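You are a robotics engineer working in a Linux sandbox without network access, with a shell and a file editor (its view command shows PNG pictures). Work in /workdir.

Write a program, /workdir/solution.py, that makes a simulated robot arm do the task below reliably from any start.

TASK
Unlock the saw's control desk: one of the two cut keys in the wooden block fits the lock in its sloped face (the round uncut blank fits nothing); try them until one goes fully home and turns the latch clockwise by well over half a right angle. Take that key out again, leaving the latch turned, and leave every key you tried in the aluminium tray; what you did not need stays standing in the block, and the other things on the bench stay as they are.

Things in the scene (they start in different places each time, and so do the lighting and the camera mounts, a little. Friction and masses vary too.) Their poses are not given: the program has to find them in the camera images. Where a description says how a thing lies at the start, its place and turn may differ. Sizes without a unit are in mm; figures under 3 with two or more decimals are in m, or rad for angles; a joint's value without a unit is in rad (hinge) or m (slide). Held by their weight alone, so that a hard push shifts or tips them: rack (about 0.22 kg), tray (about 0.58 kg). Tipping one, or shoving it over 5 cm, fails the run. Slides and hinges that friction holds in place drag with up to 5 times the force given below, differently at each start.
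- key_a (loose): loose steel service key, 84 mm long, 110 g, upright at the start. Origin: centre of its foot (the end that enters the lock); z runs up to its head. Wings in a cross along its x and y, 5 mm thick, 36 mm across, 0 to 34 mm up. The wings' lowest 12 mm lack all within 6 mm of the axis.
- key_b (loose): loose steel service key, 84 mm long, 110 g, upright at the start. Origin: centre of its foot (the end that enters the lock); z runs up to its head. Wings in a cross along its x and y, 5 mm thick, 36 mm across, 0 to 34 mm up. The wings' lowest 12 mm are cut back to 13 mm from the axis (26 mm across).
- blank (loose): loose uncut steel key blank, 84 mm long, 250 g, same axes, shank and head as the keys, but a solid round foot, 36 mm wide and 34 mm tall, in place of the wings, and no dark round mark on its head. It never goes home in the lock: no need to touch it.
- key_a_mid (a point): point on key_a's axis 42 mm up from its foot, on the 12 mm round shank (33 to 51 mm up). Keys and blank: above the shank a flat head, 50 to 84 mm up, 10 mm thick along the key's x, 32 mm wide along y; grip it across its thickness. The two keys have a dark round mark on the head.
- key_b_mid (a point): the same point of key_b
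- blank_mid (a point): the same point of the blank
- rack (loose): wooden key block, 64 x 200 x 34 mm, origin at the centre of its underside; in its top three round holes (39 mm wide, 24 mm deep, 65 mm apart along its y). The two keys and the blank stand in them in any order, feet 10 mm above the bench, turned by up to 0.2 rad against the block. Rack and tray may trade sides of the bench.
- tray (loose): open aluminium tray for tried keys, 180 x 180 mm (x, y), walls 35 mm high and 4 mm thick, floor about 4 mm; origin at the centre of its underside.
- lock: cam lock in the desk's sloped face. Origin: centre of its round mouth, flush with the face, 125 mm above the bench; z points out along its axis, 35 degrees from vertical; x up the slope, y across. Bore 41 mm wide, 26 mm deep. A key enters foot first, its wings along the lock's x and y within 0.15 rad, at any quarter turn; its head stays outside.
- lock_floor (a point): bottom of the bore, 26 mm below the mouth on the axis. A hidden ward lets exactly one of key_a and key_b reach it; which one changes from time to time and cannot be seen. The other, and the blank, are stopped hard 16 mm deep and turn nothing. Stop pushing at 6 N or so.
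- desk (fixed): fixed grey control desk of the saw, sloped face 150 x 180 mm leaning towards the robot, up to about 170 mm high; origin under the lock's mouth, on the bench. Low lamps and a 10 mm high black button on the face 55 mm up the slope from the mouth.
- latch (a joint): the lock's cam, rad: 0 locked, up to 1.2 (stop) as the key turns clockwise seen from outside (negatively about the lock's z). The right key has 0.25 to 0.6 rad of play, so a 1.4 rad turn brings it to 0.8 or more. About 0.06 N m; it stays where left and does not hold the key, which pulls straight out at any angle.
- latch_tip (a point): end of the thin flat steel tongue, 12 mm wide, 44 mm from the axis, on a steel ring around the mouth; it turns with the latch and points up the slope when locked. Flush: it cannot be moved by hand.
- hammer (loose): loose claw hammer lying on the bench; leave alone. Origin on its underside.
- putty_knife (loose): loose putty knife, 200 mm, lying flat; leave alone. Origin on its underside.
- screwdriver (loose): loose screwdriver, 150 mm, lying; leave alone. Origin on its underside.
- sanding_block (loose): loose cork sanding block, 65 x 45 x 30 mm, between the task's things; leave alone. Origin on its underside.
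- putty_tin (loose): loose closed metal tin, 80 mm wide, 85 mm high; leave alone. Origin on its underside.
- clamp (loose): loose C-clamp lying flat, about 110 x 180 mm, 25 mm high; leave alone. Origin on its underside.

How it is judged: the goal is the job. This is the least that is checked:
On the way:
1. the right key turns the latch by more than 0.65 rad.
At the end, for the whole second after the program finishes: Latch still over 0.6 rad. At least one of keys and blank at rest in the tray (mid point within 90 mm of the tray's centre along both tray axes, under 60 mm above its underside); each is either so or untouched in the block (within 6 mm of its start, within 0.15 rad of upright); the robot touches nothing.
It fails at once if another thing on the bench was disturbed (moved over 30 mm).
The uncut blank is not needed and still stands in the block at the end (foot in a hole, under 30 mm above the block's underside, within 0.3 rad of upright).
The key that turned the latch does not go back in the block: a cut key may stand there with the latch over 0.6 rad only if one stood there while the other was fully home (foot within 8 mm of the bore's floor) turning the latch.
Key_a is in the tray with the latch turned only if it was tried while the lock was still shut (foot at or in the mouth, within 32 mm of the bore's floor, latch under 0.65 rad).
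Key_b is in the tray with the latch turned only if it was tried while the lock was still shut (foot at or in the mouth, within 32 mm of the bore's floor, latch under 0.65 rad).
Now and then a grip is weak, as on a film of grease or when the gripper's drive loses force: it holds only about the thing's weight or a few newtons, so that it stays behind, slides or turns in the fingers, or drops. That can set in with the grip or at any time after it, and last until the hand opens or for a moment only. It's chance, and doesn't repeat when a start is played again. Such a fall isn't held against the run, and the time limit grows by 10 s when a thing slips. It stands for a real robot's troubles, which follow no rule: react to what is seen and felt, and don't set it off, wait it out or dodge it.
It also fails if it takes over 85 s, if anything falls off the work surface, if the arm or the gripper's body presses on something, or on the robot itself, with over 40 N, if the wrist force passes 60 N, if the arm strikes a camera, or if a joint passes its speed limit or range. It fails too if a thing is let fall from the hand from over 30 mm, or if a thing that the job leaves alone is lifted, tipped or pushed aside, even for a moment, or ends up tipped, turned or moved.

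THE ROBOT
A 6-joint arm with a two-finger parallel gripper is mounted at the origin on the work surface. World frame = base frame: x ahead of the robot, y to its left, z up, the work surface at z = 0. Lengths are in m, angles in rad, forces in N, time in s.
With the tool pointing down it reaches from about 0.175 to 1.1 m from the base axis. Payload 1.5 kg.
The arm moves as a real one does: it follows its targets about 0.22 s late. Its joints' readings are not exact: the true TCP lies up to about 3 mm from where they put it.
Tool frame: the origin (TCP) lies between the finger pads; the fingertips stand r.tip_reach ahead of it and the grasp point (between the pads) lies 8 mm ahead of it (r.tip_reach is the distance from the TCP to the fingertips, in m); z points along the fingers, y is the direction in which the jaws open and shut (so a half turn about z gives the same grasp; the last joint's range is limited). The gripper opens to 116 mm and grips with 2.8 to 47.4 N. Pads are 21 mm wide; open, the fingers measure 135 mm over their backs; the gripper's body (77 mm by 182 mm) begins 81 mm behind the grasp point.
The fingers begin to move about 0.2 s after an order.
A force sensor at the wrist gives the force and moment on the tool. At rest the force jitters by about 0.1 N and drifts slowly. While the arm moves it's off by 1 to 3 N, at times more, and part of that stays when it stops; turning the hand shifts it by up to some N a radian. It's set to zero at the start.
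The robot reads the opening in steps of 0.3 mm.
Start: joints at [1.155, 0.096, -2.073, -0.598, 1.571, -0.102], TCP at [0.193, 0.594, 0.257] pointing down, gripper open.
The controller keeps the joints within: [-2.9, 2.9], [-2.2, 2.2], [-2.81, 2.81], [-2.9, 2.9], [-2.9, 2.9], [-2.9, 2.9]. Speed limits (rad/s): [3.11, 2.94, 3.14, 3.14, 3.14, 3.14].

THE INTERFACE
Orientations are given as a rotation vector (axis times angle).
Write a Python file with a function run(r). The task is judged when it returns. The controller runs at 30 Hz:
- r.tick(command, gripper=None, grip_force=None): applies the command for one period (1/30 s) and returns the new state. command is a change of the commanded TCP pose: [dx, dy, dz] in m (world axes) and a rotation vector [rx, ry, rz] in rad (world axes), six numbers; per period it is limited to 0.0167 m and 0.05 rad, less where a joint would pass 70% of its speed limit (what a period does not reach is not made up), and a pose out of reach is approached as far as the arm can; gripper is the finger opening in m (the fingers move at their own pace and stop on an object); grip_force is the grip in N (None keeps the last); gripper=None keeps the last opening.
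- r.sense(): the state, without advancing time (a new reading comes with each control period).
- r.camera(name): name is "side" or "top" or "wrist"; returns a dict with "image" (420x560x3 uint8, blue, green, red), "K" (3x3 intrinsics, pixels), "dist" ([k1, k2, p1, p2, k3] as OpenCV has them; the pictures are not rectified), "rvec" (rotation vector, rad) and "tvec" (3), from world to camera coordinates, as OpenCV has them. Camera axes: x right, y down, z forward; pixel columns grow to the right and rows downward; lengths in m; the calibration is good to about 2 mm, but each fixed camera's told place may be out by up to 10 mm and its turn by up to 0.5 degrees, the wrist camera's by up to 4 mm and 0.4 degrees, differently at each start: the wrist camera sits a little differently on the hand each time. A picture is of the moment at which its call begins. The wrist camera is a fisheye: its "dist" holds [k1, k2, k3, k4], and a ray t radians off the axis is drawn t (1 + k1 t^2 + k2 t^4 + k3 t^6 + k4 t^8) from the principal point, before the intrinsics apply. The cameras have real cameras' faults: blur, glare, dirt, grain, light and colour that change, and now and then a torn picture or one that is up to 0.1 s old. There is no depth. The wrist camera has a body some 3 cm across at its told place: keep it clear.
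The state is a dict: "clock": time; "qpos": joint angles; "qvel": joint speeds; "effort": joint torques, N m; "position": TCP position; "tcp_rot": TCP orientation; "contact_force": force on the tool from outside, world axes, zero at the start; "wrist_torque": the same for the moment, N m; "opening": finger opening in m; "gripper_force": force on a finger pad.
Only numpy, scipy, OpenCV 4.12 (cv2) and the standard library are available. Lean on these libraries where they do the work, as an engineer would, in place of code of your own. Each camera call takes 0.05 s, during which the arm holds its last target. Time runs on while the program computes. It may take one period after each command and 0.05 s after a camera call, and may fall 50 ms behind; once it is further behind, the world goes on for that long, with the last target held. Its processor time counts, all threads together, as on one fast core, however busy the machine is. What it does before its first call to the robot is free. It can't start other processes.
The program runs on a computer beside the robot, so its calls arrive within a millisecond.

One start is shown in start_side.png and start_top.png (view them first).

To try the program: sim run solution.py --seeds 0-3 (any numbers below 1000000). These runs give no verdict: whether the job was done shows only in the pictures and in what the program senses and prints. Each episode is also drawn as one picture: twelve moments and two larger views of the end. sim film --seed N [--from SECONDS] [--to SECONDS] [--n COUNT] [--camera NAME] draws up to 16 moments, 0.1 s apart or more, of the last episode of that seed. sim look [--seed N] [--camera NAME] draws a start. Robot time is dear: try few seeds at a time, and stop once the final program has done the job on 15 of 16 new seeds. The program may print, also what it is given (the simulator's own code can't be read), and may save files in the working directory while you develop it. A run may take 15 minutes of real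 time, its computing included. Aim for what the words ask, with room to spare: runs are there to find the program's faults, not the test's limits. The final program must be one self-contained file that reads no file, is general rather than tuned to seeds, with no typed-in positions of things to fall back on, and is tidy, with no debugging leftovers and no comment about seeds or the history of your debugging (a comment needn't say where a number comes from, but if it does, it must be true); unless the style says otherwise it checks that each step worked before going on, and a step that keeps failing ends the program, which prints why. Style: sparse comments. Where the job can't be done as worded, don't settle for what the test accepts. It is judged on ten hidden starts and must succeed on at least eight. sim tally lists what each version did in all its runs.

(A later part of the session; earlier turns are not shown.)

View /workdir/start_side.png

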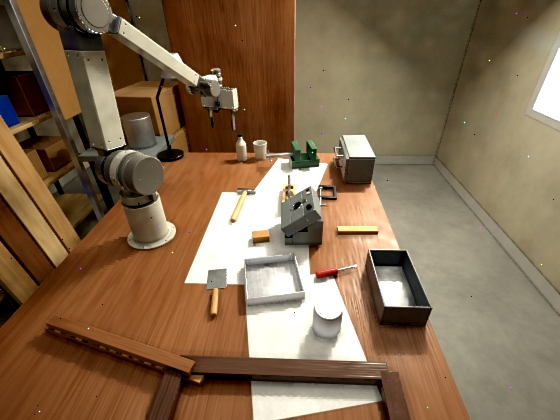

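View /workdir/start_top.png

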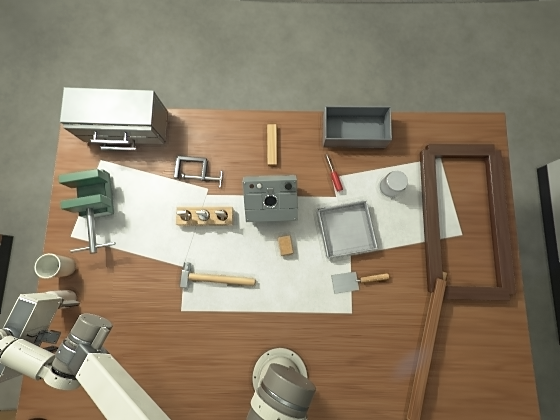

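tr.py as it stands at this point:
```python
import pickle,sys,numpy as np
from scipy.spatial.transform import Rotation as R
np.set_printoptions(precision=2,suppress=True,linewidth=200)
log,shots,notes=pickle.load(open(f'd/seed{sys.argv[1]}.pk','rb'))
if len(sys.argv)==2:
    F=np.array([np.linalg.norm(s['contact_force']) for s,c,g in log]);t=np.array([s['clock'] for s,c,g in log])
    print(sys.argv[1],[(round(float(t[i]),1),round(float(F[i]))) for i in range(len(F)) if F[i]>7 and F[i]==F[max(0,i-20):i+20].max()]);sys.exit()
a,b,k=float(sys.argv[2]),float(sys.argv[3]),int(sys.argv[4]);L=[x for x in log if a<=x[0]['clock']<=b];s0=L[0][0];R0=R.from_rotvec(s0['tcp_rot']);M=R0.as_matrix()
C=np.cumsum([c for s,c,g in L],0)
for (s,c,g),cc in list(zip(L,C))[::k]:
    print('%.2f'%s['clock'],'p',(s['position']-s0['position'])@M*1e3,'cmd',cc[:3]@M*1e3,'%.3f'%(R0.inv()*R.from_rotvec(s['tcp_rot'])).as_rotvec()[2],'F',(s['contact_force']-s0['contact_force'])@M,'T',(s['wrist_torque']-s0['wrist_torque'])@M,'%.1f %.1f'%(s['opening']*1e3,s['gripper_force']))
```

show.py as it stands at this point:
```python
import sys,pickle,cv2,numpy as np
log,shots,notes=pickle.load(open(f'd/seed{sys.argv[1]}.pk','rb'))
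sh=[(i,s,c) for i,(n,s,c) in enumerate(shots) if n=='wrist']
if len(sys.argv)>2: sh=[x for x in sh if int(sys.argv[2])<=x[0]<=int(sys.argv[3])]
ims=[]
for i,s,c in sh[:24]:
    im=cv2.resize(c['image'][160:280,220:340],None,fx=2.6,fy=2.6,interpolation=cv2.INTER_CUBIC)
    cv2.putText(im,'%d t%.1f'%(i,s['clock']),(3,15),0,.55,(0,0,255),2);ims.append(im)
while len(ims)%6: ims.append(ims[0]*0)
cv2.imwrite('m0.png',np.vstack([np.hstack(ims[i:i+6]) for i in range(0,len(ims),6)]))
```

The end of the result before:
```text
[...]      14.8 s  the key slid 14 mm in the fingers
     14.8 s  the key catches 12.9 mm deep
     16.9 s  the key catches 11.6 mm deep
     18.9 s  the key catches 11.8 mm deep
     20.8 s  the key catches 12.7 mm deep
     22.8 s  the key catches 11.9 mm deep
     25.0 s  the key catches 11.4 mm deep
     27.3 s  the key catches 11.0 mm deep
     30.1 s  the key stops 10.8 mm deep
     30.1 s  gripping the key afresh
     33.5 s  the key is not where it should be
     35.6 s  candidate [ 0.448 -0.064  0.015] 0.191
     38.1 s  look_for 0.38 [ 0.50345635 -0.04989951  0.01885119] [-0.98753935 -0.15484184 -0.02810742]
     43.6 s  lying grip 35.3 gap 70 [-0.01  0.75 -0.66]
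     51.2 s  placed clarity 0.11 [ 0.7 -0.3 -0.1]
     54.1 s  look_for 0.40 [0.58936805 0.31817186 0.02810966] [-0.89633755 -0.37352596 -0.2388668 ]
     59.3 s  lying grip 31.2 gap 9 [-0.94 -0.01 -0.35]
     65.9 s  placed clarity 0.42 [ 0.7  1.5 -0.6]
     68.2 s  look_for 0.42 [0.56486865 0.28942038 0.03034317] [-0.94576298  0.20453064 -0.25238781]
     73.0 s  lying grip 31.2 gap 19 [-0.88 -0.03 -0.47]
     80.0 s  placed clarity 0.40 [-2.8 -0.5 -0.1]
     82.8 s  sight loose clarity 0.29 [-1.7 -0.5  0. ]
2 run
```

```bash
cd /workdir; sim film --seed 16 --from 19.6 --to 21.7 --n 12 --camera wrist; python3 tr.py 3 12.5 16 4; python3 show.py 3 12 36
```

View /workdir/m0.png

```text
picture: /workdir/pics/part_1_16.png
12.53 p [0. 0. 0.] cmd [0.01 0.01 0.41] 0.000 F [0. 0. 0.] T [0. 0. 0.] 9.7 45.0
12.67 p [ 0.28 -0.26  0.48] cmd [0.09 0.1  6.22] 0.000 F [ 0.18  0.28 -0.21] T [-0.02 -0.01  0.  ] 9.7 45.0
12.80 p [ 1.49 -2.54  4.1 ] cmd [ 0.28  0.29 18.26] 0.003 F [-0.18  0.54 -0.43] T [-0.03  0.02 -0.01] 9.7 45.0
12.93 p [ 1.93 -4.54 13.07] cmd [ 0.44  0.46 29.05] 0.007 F [1.13 0.46 0.83] T [ 0.02  0.01 -0.  ] 9.7 45.0
13.07 p [ 1.27 -2.11 23.64] cmd [ 0.5   0.52 33.2 ] 0.011 F [-0.12  0.38  0.22] T [-0.02  0.   -0.  ] 9.7 45.0
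13.20 p [ 1.05 -1.06 30.61] cmd [ 0.5   0.52 33.2 ] 0.013 F [ 0.23 -0.12  0.32] T [-0.01  0.01  0.01] 9.7 45.0
13.33 p [ 0.96 -0.45 32.63] cmd [ 0.5   0.52 33.2 ] 0.014 F [-0.09 -0.04 -0.29] T [-0.    0.01  0.01] 9.7 45.0
13.47 p [ 0.79  0.19 32.84] cmd [ 0.39  0.45 33.44] 0.015 F [0.02 0.35 0.27] T [-0.01  0.02  0.  ] 9.7 45.0
13.60 p [ 0.65  0.4  33.13] cmd [ 0.22  0.16 33.9 ] 0.015 F [ 0.01 -0.17  0.5 ] T [-0.  0.  0.] 9.7 45.0
13.73 p [ 0.59  0.15 33.72] cmd [ 0.1  -0.13 34.18] 0.015 F [-0.15  0.13  0.05] T [ 0.   -0.01  0.01] 9.7 45.0
13.87 p [ 0.58 -0.19 34.27] cmd [ 0.06 -0.18 35.38] 0.015 F [-0.09 -0.1   0.03] T [-0.01  0.   -0.  ] 9.7 45.0
14.00 p [ 0.42 -0.07 34.91] cmd [ 0.05 -0.18 36.04] 0.015 F [ 0.3   0.68 -1.26] T [-0.16 -0.01  0.01] 17.6 0.0
14.13 p [ 0.21 -0.04 35.75] cmd [ 0.04 -0.19 36.71] 0.015 F [ 0.44  0.4  -1.31] T [-0.16  0.   -0.01] 21.8 0.0
14.27 p [ 0.14 -0.36 36.55] cmd [ 0.03 -0.19 37.38] 0.015 F [ 0.42  0.3  -0.81] T [-0.11 -0.   -0.  ] 17.6 0.1
14.40 p [-0.04 -0.24 36.87] cmd [ 0.06 -0.18 35.27] 0.015 F [ 0.34 -0.32 -7.46] T [0.28 0.1  0.01] 10.0 44.4
14.53 p [-0.04 -0.25 36.88] cmd [ 0.06 -0.18 35.07] 0.015 F [ 0.48 -0.49 -7.29] T [0.3  0.11 0.01] 10.0 44.4
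14.67 p [-0.04 -0.26 36.88] cmd [ 0.07 -0.18 34.27] 0.015 F [ 0.6  -0.3  -7.22] T [0.3  0.11 0.01] 10.0 44.4
14.80 p [-0.03  0.11 36.34] cmd [ 0.08 -0.18 33.47] 0.015 F [-0.26 -0.03 -0.26] T [ 0.04 -0.   -0.  ] 10.0 43.9
15.03 p [-0.13  2.06 34.05] cmd [ 0.1  -0.18 31.97] 0.015 F [-0.14 -0.38  0.38] T [0.01 0.01 0.01] 10.0 43.9
15.17 p [ 0.25  1.53 32.97] cmd [ 0.11 -0.18 30.47] 0.014 F [ 0.29  0.83 -0.36] T [0.   0.01 0.  ] 10.0 43.9
15.30 p [ 0.93  0.32 31.78] cmd [ 0.54 -0.09 30.67] 0.014 F [-0.39  0.03 -0.05] T [0.01 0.01 0.01] 10.0 43.9
15.43 p [ 1.2   0.09 31.16] cmd [ 2.03  0.24 31.39] 0.014 F [0.02 0.24 0.15] T [ 0.   -0.   -0.01] 10.0 43.9
15.57 p [ 1.21  0.07 31.16] cmd [ 3.3   0.52 32.  ] 0.014 F [-0.04  0.24  0.14] T [0.   0.01 0.01] 10.0 43.9
15.70 p [ 1.64  0.12 31.21] cmd [ 3.51  0.57 32.11] 0.016 F [-0.27  0.62  0.51] T [ 0.01 -0.01  0.  ] 10.0 43.9
15.83 p [ 2.74  0.22 31.35] cmd [ 3.51  0.57 32.11] 0.016 F [-0.13  0.23  0.49] T [-0.   -0.    0.01] 10.0 43.9
15.97 p [ 3.48  0.3  31.44] cmd [ 3.5   0.57 33.61] 0.015 F [-0.34  0.18  0.26] T [ 0. -0.  0.] 10.0 43.9
```

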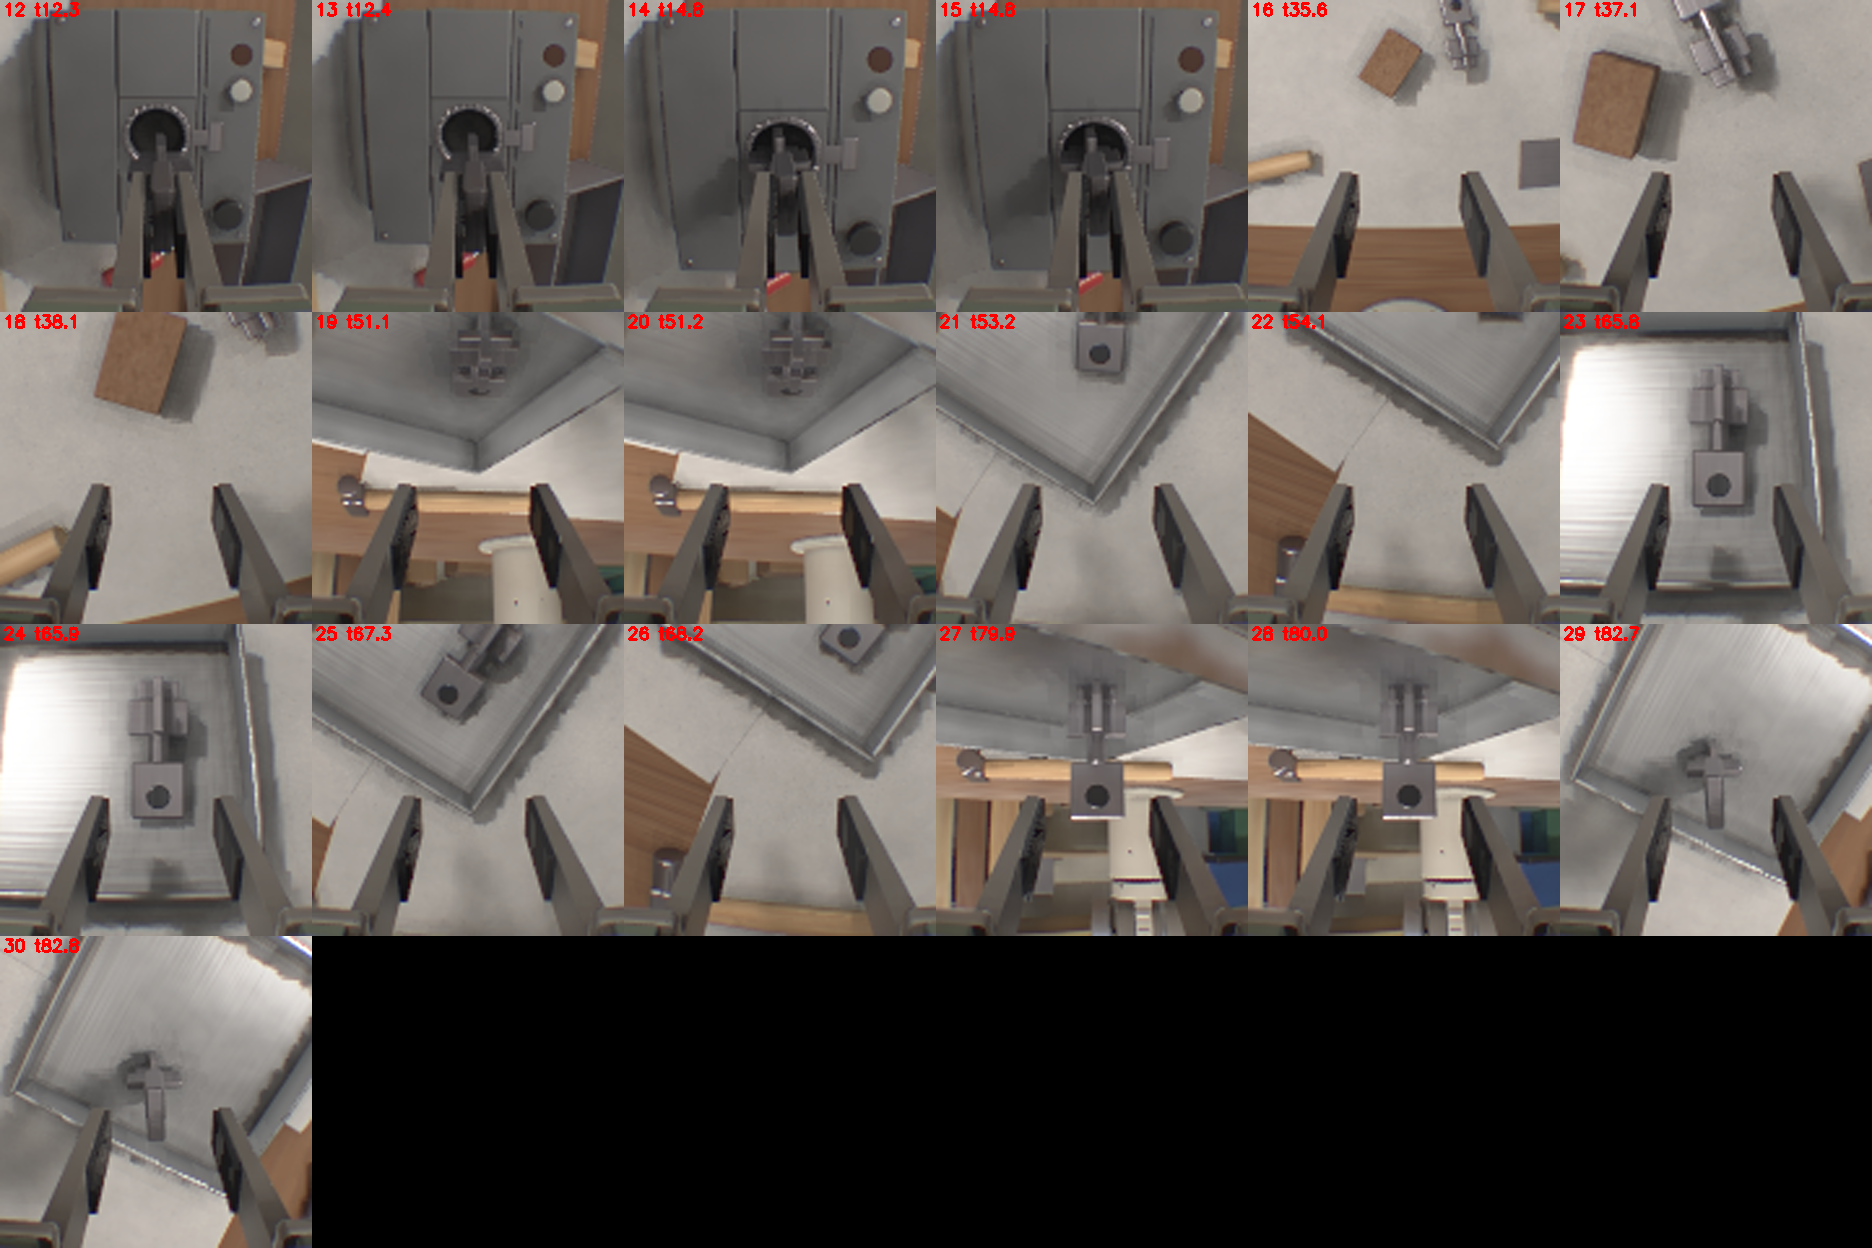

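View /workdir/pics/part_1_16.png

```bash
cd /workdir; python3 tr.py 16 19.1 22 3 2>&1 | tail -32; python3 tr.py 3 28.5 34 5;python3 tr.py 3 42.5 51 8
```

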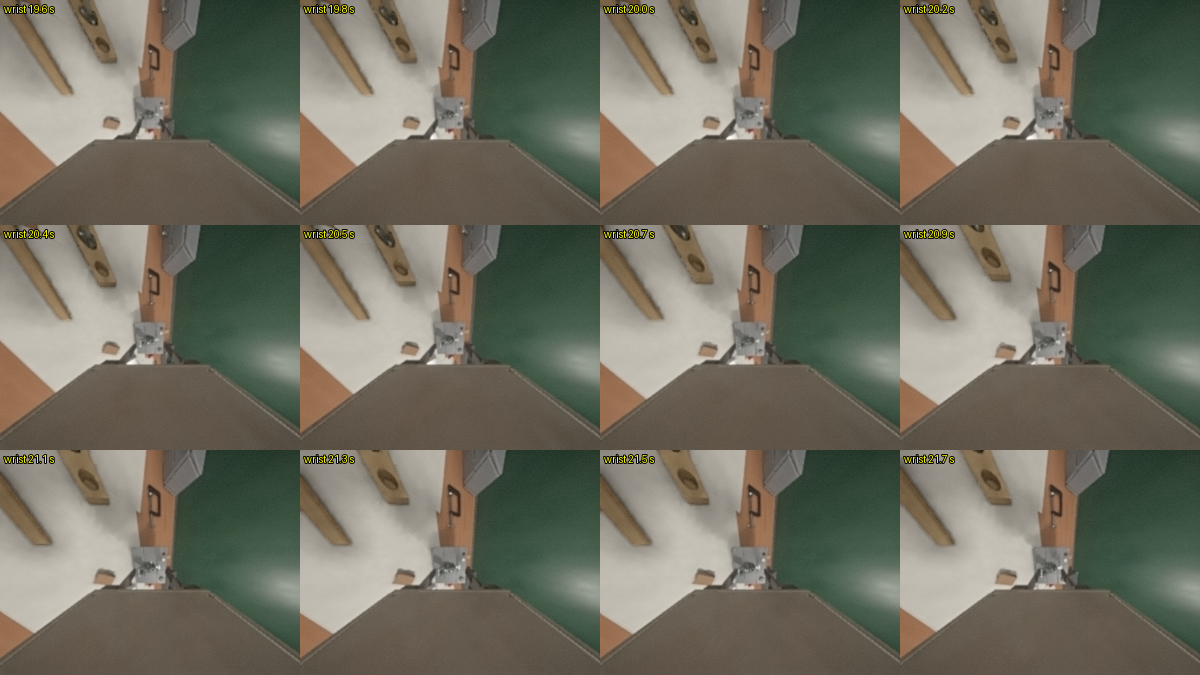

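```text
19.27 p [0. 0. 0.] cmd [0. 0. 0.] 0.000 F [0. 0. 0.] T [0. 0. 0.] 50.0 0.0
19.37 p [0.06 0.01 0.12] cmd [0. 0. 0.] 0.000 F [ 0.05  0.14 -0.34] T [0.01 0.   0.01] 50.0 0.0
19.47 p [0.08 0.02 0.2 ] cmd [0. 0. 0.] 0.000 F [-0.03  0.03 -0.16] T [ 0.01 -0.01  0.  ] 51.4 0.0
19.57 p [0.09 0.04 0.24] cmd [0. 0. 0.] 0.000 F [0.25 0.06 0.05] T [ 0.01 -0.    0.01] 62.0 0.0
19.67 p [0.09 0.04 0.26] cmd [0. 0. 0.] 0.000 F [ 0.2 -0.1 -0.1] T [0.01 0.   0.01] 75.0 0.0
19.77 p [0.09 0.03 0.27] cmd [0. 0. 0.] 0.000 F [ 0.19  0.08 -0.13] T [ 0.01 -0.    0.01] 87.9 0.0
19.87 p [0.09 0.04 0.28] cmd [0. 0. 0.] 0.000 F [ 0.13  0.17 -0.02] T [0.01 0.01 0.01] 101.1 0.0
19.97 p [0.09 0.04 0.28] cmd [0. 0. 0.] 0.000 F [-0.    0.14 -0.08] T [0.01 0.   0.01] 110.2 0.0
20.07 p [0.1  0.04 0.28] cmd [0. 0. 0.] 0.000 F [ 0.01 -0.02  0.11] T [-0.    0.01 -0.01] 111.7 0.0
20.17 p [0.1  0.05 0.28] cmd [-0.01 -0.    0.99] 0.000 F [ 0.08 -0.04 -0.26] T [ 0.01 -0.   -0.  ] 112.0 0.0
20.27 p [0.09 0.13 0.5 ] cmd [-0.03 -0.    4.96] 0.000 F [ 0.28 -0.02 -0.06] T [-0.01 -0.01 -0.  ] 112.0 0.0
20.37 p [0.07 0.34 2.01] cmd [-0.07 -0.   11.91] 0.001 F [-0.03  0.33 -0.2 ] T [ 0.01 -0.    0.02] 112.0 0.0
20.47 p [0.04 0.47 5.92] cmd [-0.12 -0.   19.85] 0.001 F [0.81 0.34 0.02] T [-0.   -0.01  0.  ] 112.0 0.0
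20.57 p [-0.01  0.35 12.22] cmd [-0.17 -0.   27.79] 0.002 F [-0.37  1.11 -0.55] T [ 0.01 -0.01  0.01] 112.0 0.0
20.67 p [-0.08  0.1  19.72] cmd [-0.22 -0.01 35.73] 0.003 F [-0.24  0.32 -0.33] T [ 0.   -0.01 -0.01] 112.0 0.0
20.77 p [-0.15 -0.05 27.45] cmd [-0.25 -0.01 41.69] 0.004 F [ 0.93 -0.36  0.19] T [-0.01  0.01 -0.  ] 112.0 0.0
20.87 p [-0.21 -0.17 34.68] cmd [-0.27 -0.01 44.67] 0.005 F [0.22 0.15 1.09] T [ 0.   -0.02  0.01] 112.0 0.0
20.97 p [-0.33 -0.27 40.2 ] cmd [-0.27 -0.01 45.  ] 0.006 F [-0.58  0.5   0.62] T [-0.01 -0.   -0.  ] 112.0 0.0
21.07 p [-0.37 -0.26 43.22] cmd [-0.27 -0.01 45.  ] 0.006 F [-0.03 -0.31  0.01] T [ 0.01 -0.01  0.01] 112.0 0.0
21.17 p [-0.37 -0.04 44.27] cmd [-0.27 -0.01 45.  ] 0.007 F [ 0.48 -0.07 -0.35] T [ 0.   -0.    0.01] 112.0 0.0
21.27 p [-0.38  0.2  44.54] cmd [-0.27 -0.01 45.  ] 0.007 F [ 0.07  0.08 -0.11] T [-0.   -0.01  0.01] 112.0 0.0
21.37 p [-0.36  0.3  44.71] cmd [-0.27 -0.01 45.  ] 0.007 F [-0.39 -0.1  -0.1 ] T [ 0.01 -0.03  0.01] 112.0 0.0
21.47 p [ 0.02  0.24 44.87] cmd [-0.27 -0.01 45.  ] 0.006 F [ 0.07 -0.06  0.  ] T [ 0.01 -0.01  0.01] 107.6 0.0
21.57 p [ 0.12  0.08 45.04] cmd [-0.27 -0.01 45.  ] 0.006 F [ 0.11 -2.68 -4.01] T [0.83 0.01 0.  ] 95.8 1.9
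21.67 p [ 0.38 -4.19 46.02] cmd [-0.27 -0.01 45.  ] 0.006 F [  1.64 -36.95 -30.24] T [9.03 0.11 0.03] 83.2 18.7
28.50 p [0. 0. 0.] cmd [ 0.56 -0.    0.09] 0.000 F [0. 0. 0.] T [0. 0. 0.] 9.7 44.1
28.67 p [3.33 0.02 0.67] cmd [ 2.16 -0.    0.35] -0.001 F [-1.47 -0.22 -0.24] T [-0.01 -0.21  0.01] 9.7 44.1
28.83 p [ 4.58 -0.48  1.55] cmd [ 2.24 -0.    0.36] -0.000 F [-3.87 -0.14 -1.03] T [-0.04 -1.01 -0.01] 9.7 44.1
29.00 p [ 5.02 -0.6   1.82] cmd [ 2.24 -0.    1.36] 0.000 F [-5.18  0.2  -1.21] T [-0.04 -1.34 -0.01] 9.7 44.1
29.17 p [ 5.4  -1.17  2.64] cmd [ 2.24 -0.    2.86] 0.000 F [-5.94  0.6  -1.46] T [-0.12 -1.57 -0.01] 9.7 44.2
29.33 p [ 5.61 -2.36  4.04] cmd [ 2.24 -0.    3.7 ] 0.001 F [-6.56  0.66 -2.35] T [-0.12 -1.58 -0.01] 9.7 44.5
29.50 p [ 5.73 -3.1   4.96] cmd [ 2.22 -0.    4.53] 0.001 F [-6.16  0.54 -1.98] T [-0.29 -1.66 -0.01] 9.7 44.6
29.67 p [ 5.7  -3.34  5.45] cmd [2.19 0.02 5.36] 0.001 F [-6.98  1.72 -5.73] T [-0.42 -1.78  0.01] 9.7 44.6
29.83 p [ 5.69 -3.31  5.51] cmd [2.2  0.02 2.08] 0.001 F [-6.86  1.21 -7.71] T [-0.31 -1.75 -0.  ] 9.7 44.6
30.00 p [ 5.68 -3.3   5.5 ] cmd [2.2  0.02 1.08] 0.001 F [-7.1   1.33 -7.28] T [-0.3  -1.74  0.  ] 9.7 44.6
30.17 p [ 5.73 -3.06  5.11] cmd [2.2  0.02 0.68] 0.001 F [-5.79  1.05  0.51] T [-0.16 -1.51 -0.  ] 9.7 44.6
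30.33 p [ 6.46 -2.54  4.6 ] cmd [2.2  0.02 0.68] 0.001 F [-0.81 -0.11 -1.22] T [-0.06 -0.04  0.  ] 13.8 0.2
30.50 p [ 6.45 -1.72  3.5 ] cmd [2.2  0.02 0.68] 0.001 F [-0.64 -0.13 -0.66] T [-0.09 -0.04  0.01] 17.1 0.2
30.67 p [ 6.43 -1.1   2.77] cmd [0.87 0.02 3.3 ] 0.001 F [-0.58  0.36 -1.08] T [-0.08 -0.03  0.  ] 17.1 0.2
30.83 p [ 6.61 -1.41  3.15] cmd [-2.41  0.    9.78] -0.001 F [-0.55  0.74 -2.68] T [-0.09 -0.07  0.01] 17.1 0.2
31.00 p [ 6.29 -3.79  9.47] cmd [-5.95 -0.01 16.79] -0.003 F [ 0.06  0.8  -1.31] T [-0.12 -0.    0.  ] 17.1 0.1
31.17 p [ 1.33 -1.88 16.69] cmd [-8.17 -0.02 21.17] -0.002 F [-0.79  0.53 -1.91] T [-0.13 -0.02 -0.  ] 17.1 0.1
31.33 p [-2.65 -1.49 21.55] cmd [-8.43 -0.02 21.69] -0.000 F [-0.62  1.06 -0.59] T [-0.17 -0.02 -0.  ] 17.1 0.0
31.50 p [-4.11 -1.21 22.94] cmd [-8.53 -0.04 21.8 ] -0.000 F [ 0.04  0.81 -1.46] T [-0.16 -0.02 -0.01] 17.1 0.0
31.67 p [-4.46 -0.87 23.2 ] cmd [-8.86 -0.28 22.25] -0.000 F [-0.26  0.86 -1.49] T [-0.17 -0.01 -0.  ] 17.1 0.0
31.83 p [-4.8  -1.04 23.71] cmd [-9.01 -0.53 22.49] -0.000 F [-0.32  0.62 -1.06] T [-0.17 -0.01  0.  ] 17.1 0.0
32.00 p [-5.01 -1.35 24.1 ] cmd [-9.01 -0.53 22.49] -0.000 F [-0.44  0.69 -1.36] T [-0.17 -0.01  0.  ] 17.1 0.0
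32.17 p [-5.07 -1.39 24.18] cmd [-9.01 -0.53 22.49] -0.000 F [-0.43  0.71 -1.42] T [-0.17 -0.01  0.01] 2.4 0.0
32.33 p [-5.08 -1.38 24.19] cmd [-9.01 -0.53 22.49] -0.000 F [-0.3  0.6 -1.4] T [-0.16 -0.02  0.  ] 0.6 0.0
32.50 p [-5.08 -1.38 24.19] cmd [-9.01 -0.53 22.49] -0.000 F [-0.31  0.62 -1.32] T [-0.16 -0.01  0.01] 0.6 0.0
32.67 p [-5.09 -1.39 24.2 ] cmd [-9.01 -0.53 22.49] -0.000 F [-0.4   0.75 -1.36] T [-0.16 -0.02  0.01] 16.8 0.0
32.83 p [-5.1  -1.41 24.22] cmd [-9.01 -0.53 22.49] -0.000 F [-0.27  0.61 -1.38] T [-0.18 -0.01  0.  ] 38.5 0.0
33.00 p [-5.09 -1.4  24.21] cmd [-9.01 -0.53 22.49] -0.000 F [-0.43  0.67 -1.51] T [-0.17 -0.   -0.  ] 49.7 0.0
33.17 p [-5.12 -1.41 24.21] cmd [-9.   -0.52 14.05] -0.000 F [-0.18  0.73 -1.41] T [-0.17 -0.    0.01] 50.0 0.0
33.33 p [-6.32  1.57 18.23] cmd [ -8.96  -0.49 -14.07] -0.001 F [-2.6   1.27 -1.58] T [-0.19 -0.02 -0.  ] 50.0 0.0
33.50 p [-6.44  2.86 -3.73] cmd [ -8.95  -0.48 -22.51] -0.002 F [-1.1   1.1  -4.04] T [-0.15 -0.01  0.  ] 50.0 0.0
33.67 p [ -5.99   2.58 -17.79] cmd [ -6.54   0.21 -34.86] -0.000 F [-0.34  1.2  -0.24] T [-0.15 -0.03 -0.01] 50.0 0.0
33.83 p [ -6.65  -1.25 -29.21] cmd [  1.62 -10.01 -58.96] 0.060 F [ 0.97  1.33 -2.09] T [-0.18 -0.04  0.  ] 50.0 0.0
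34.00 p [ -1.17  -8.32 -49.59] cmd [ 11.22 -25.19 -82.81] 0.204 F [-1.73  3.01 -1.39] T [-0.23  0.01  0.02] 50.0 0.0
42.52 p [0. 0. 0.] cmd [-0. -0.  2.] 0.000 F [0. 0. 0.] T [0. 0. 0.] 45.9 0.0
42.78 p [ 0.97 -0.4  15.96] cmd [-0.01 -0.02 17.75] -0.003 F [ 0.59 -0.69  0.65] T [0. 0. 0.] 45.9 0.0
43.05 p [ 0.45 -0.52 30.21] cmd [-0.01 -0.03 23.  ] -0.002 F [-0.47 -1.21  0.54] T [-0.    0.01 -0.  ] 45.9 0.0
43.32 p [ 0.25 -0.49 33.92] cmd [-0.01 -0.03 23.  ] -0.001 F [ 0.37 -1.27  0.46] T [ 0.01 -0.    0.  ] 45.9 0.0
43.58 p [ 0.24 -0.36 34.39] cmd [-0.01 -0.03 23.  ] -0.001 F [ 0.87 -1.18 -0.09] T [ 0.03  0.06 -0.01] 35.3 44.9
43.85 p [ 0.23 -0.4  34.43] cmd [ 1.98 -0.01  9.2 ] -0.001 F [ 0.83 -0.91 -0.59] T [-0.04  0.06 -0.  ] 35.3 44.9
44.12 p [ 2.84 -1.57 14.93] cmd [  6.11   0.01 -19.39] -0.003 F [-0.44 -0.8   1.89] T [ 0.   -0.21 -0.01] 35.3 44.9
44.38 p [ 6.56 -0.09 -8.26] cmd [ 13.49   0.02 -31.46] -0.000 F [-0.01 -1.12  1.61] T [-0.   -0.21  0.  ] 35.3 44.9
44.65 p [ 24.28   0.57 -29.5 ] cmd [ 73.46   0.01 -95.78] 0.005 F [-0.49 -0.34  1.99] T [ 0.04 -0.29 -0.01] 35.3 44.9
44.92 p [ 88.33   6.96 -65.48] cmd [ 127.01  -35.09 -126.  ] 0.007 F [ 1.17 -0.08  1.58] T [-0.07 -0.14 -0.  ] 35.3 44.9
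45.18 p [125.12 -33.11 -68.92] cmd [ 158.03 -115.3   -97.06] -0.006 F [-1.24 -1.53  2.36] T [-0.03 -0.06 -0.02] 35.3 44.9
45.45 p [ 154.81 -101.54  -43.81] cmd [ 189.05 -195.5   -68.13] -0.043 F [ 1.11 -1.66  0.29] T [-0.02  0.21 -0.02] 35.3 44.8
45.72 p [ 189.72 -179.94  -19.6 ] cmd [ 220.07 -275.71  -39.19] -0.092 F [ 0.44  1.78 -0.88] T [0.03 0.62 0.01] 35.3 44.8
45.98 p [ 222.   -257.62    7.8 ] cmd [ 227.41 -337.12    0.56] -0.143 F [ 0.64 -3.57  0.67] T [0.08 0.97 0.07] 35.3 44.8
46.25 p [ 213.14 -303.62   55.92] cmd [ 178.54 -340.87   55.89] -0.171 F [-0.17 -2.91  1.35] T [0.11 1.19 0.12] 35.3 44.8
46.52 p [ 176.68 -309.94   90.35] cmd [ 175.26 -340.87   59.41] -0.174 F [-2.61 -0.84  2.23] T [0.1  1.22 0.06] 35.3 44.8
46.78 p [ 176.09 -314.7    98.19] cmd [ 175.26 -340.87   59.41] -0.179 F [-0.7  -1.51  1.59] T [0.1  1.17 0.07] 35.3 44.8
47.05 p [ 175.08 -316.87   99.59] cmd [ 175.58 -354.     45.14] -0.180 F [-0.09 -0.65  2.61] T [0.1  1.24 0.03] 35.3 44.8
47.32 p [ 175.77 -334.02   81.93] cmd [ 175.9  -367.13   30.87] -0.188 F [-1.29 -1.82  1.14] T [0.09 1.18 0.1 ] 35.3 44.8
47.58 p [ 175.12 -341.26   73.23] cmd [ 175.9  -367.13   30.87] -0.191 F [-1.32 -0.94  1.95] T [0.1  1.22 0.08] 35.3 44.8
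47.85 p [ 174.08 -341.61   72.78] cmd [ 170.99 -367.13   36.13] -0.191 F [-0.58 -0.82  1.8 ] T [0.1  1.23 0.07] 35.3 44.8
48.12 p [ 169.95 -342.05   78.31] cmd [ 164.45 -367.13   43.16] -0.191 F [-1.44 -1.47  1.42] T [0.1  1.24 0.09] 35.3 44.8
48.38 p [ 165.11 -342.53   85.93] cmd [ 157.9  -367.12   50.18] -0.191 F [-0.73 -1.51  1.77] T [0.11 1.22 0.08] 35.3 44.8
48.65 p [ 155.98 -342.02   92.49] cmd [ 152.01 -367.12   56.49] -0.191 F [-1.45 -0.89  1.75] T [0.1  1.23 0.07] 35.3 44.8
48.92 p [ 151.17 -341.94   97.19] cmd [ 150.74 -367.12   57.86] -0.191 F [-1.   -1.59  1.82] T [0.1  1.24 0.07] 35.3 44.8
49.18 p [ 149.71 -341.97   98.94] cmd [ 149.47 -367.12   59.22] -0.191 F [-0.57 -0.86  1.77] T [0.1  1.22 0.09] 35.3 44.8
49.45 p [ 149.23 -342.     99.68] cmd [ 152.03 -367.12   56.48] -0.191 F [ 3.97 -0.8  -1.68] T [ 0.02  0.47 -0.1 ] 35.3 44.9
49.72 p [ 149.15 -341.97   99.54] cmd [ 153.12 -367.12   55.31] -0.191 F [ 3.52 -0.82 -1.35] T [ 0.05  0.6  -0.03] 35.3 44.9
49.98 p [ 150.48 -341.78   96.96] cmd [ 153.39 -367.12   55.01] -0.191 F [-1.19 -0.81  2.12] T [0.1  1.23 0.08] 35.3 44.8
50.25 p [ 151.57 -341.8    95.88] cmd [ 153.39 -367.12   55.01] -0.191 F [-0.11 -1.15  0.8 ] T [0.07 1.03 0.05] 54.7 0.0
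50.52 p [ 151.27 -341.61   95.09] cmd [ 172.91 -369.65   55.42] -0.191 F [-1.16 -0.92  1.2 ] T [0.07 1.05 0.05] 55.3 0.0
50.78 p [ 184.04 -347.33   94.51] cmd [ 198.01 -372.89   55.95] -0.191 F [ 0.44 -0.85  0.61] T [0.07 1.02 0.06] 55.3 0.0
```

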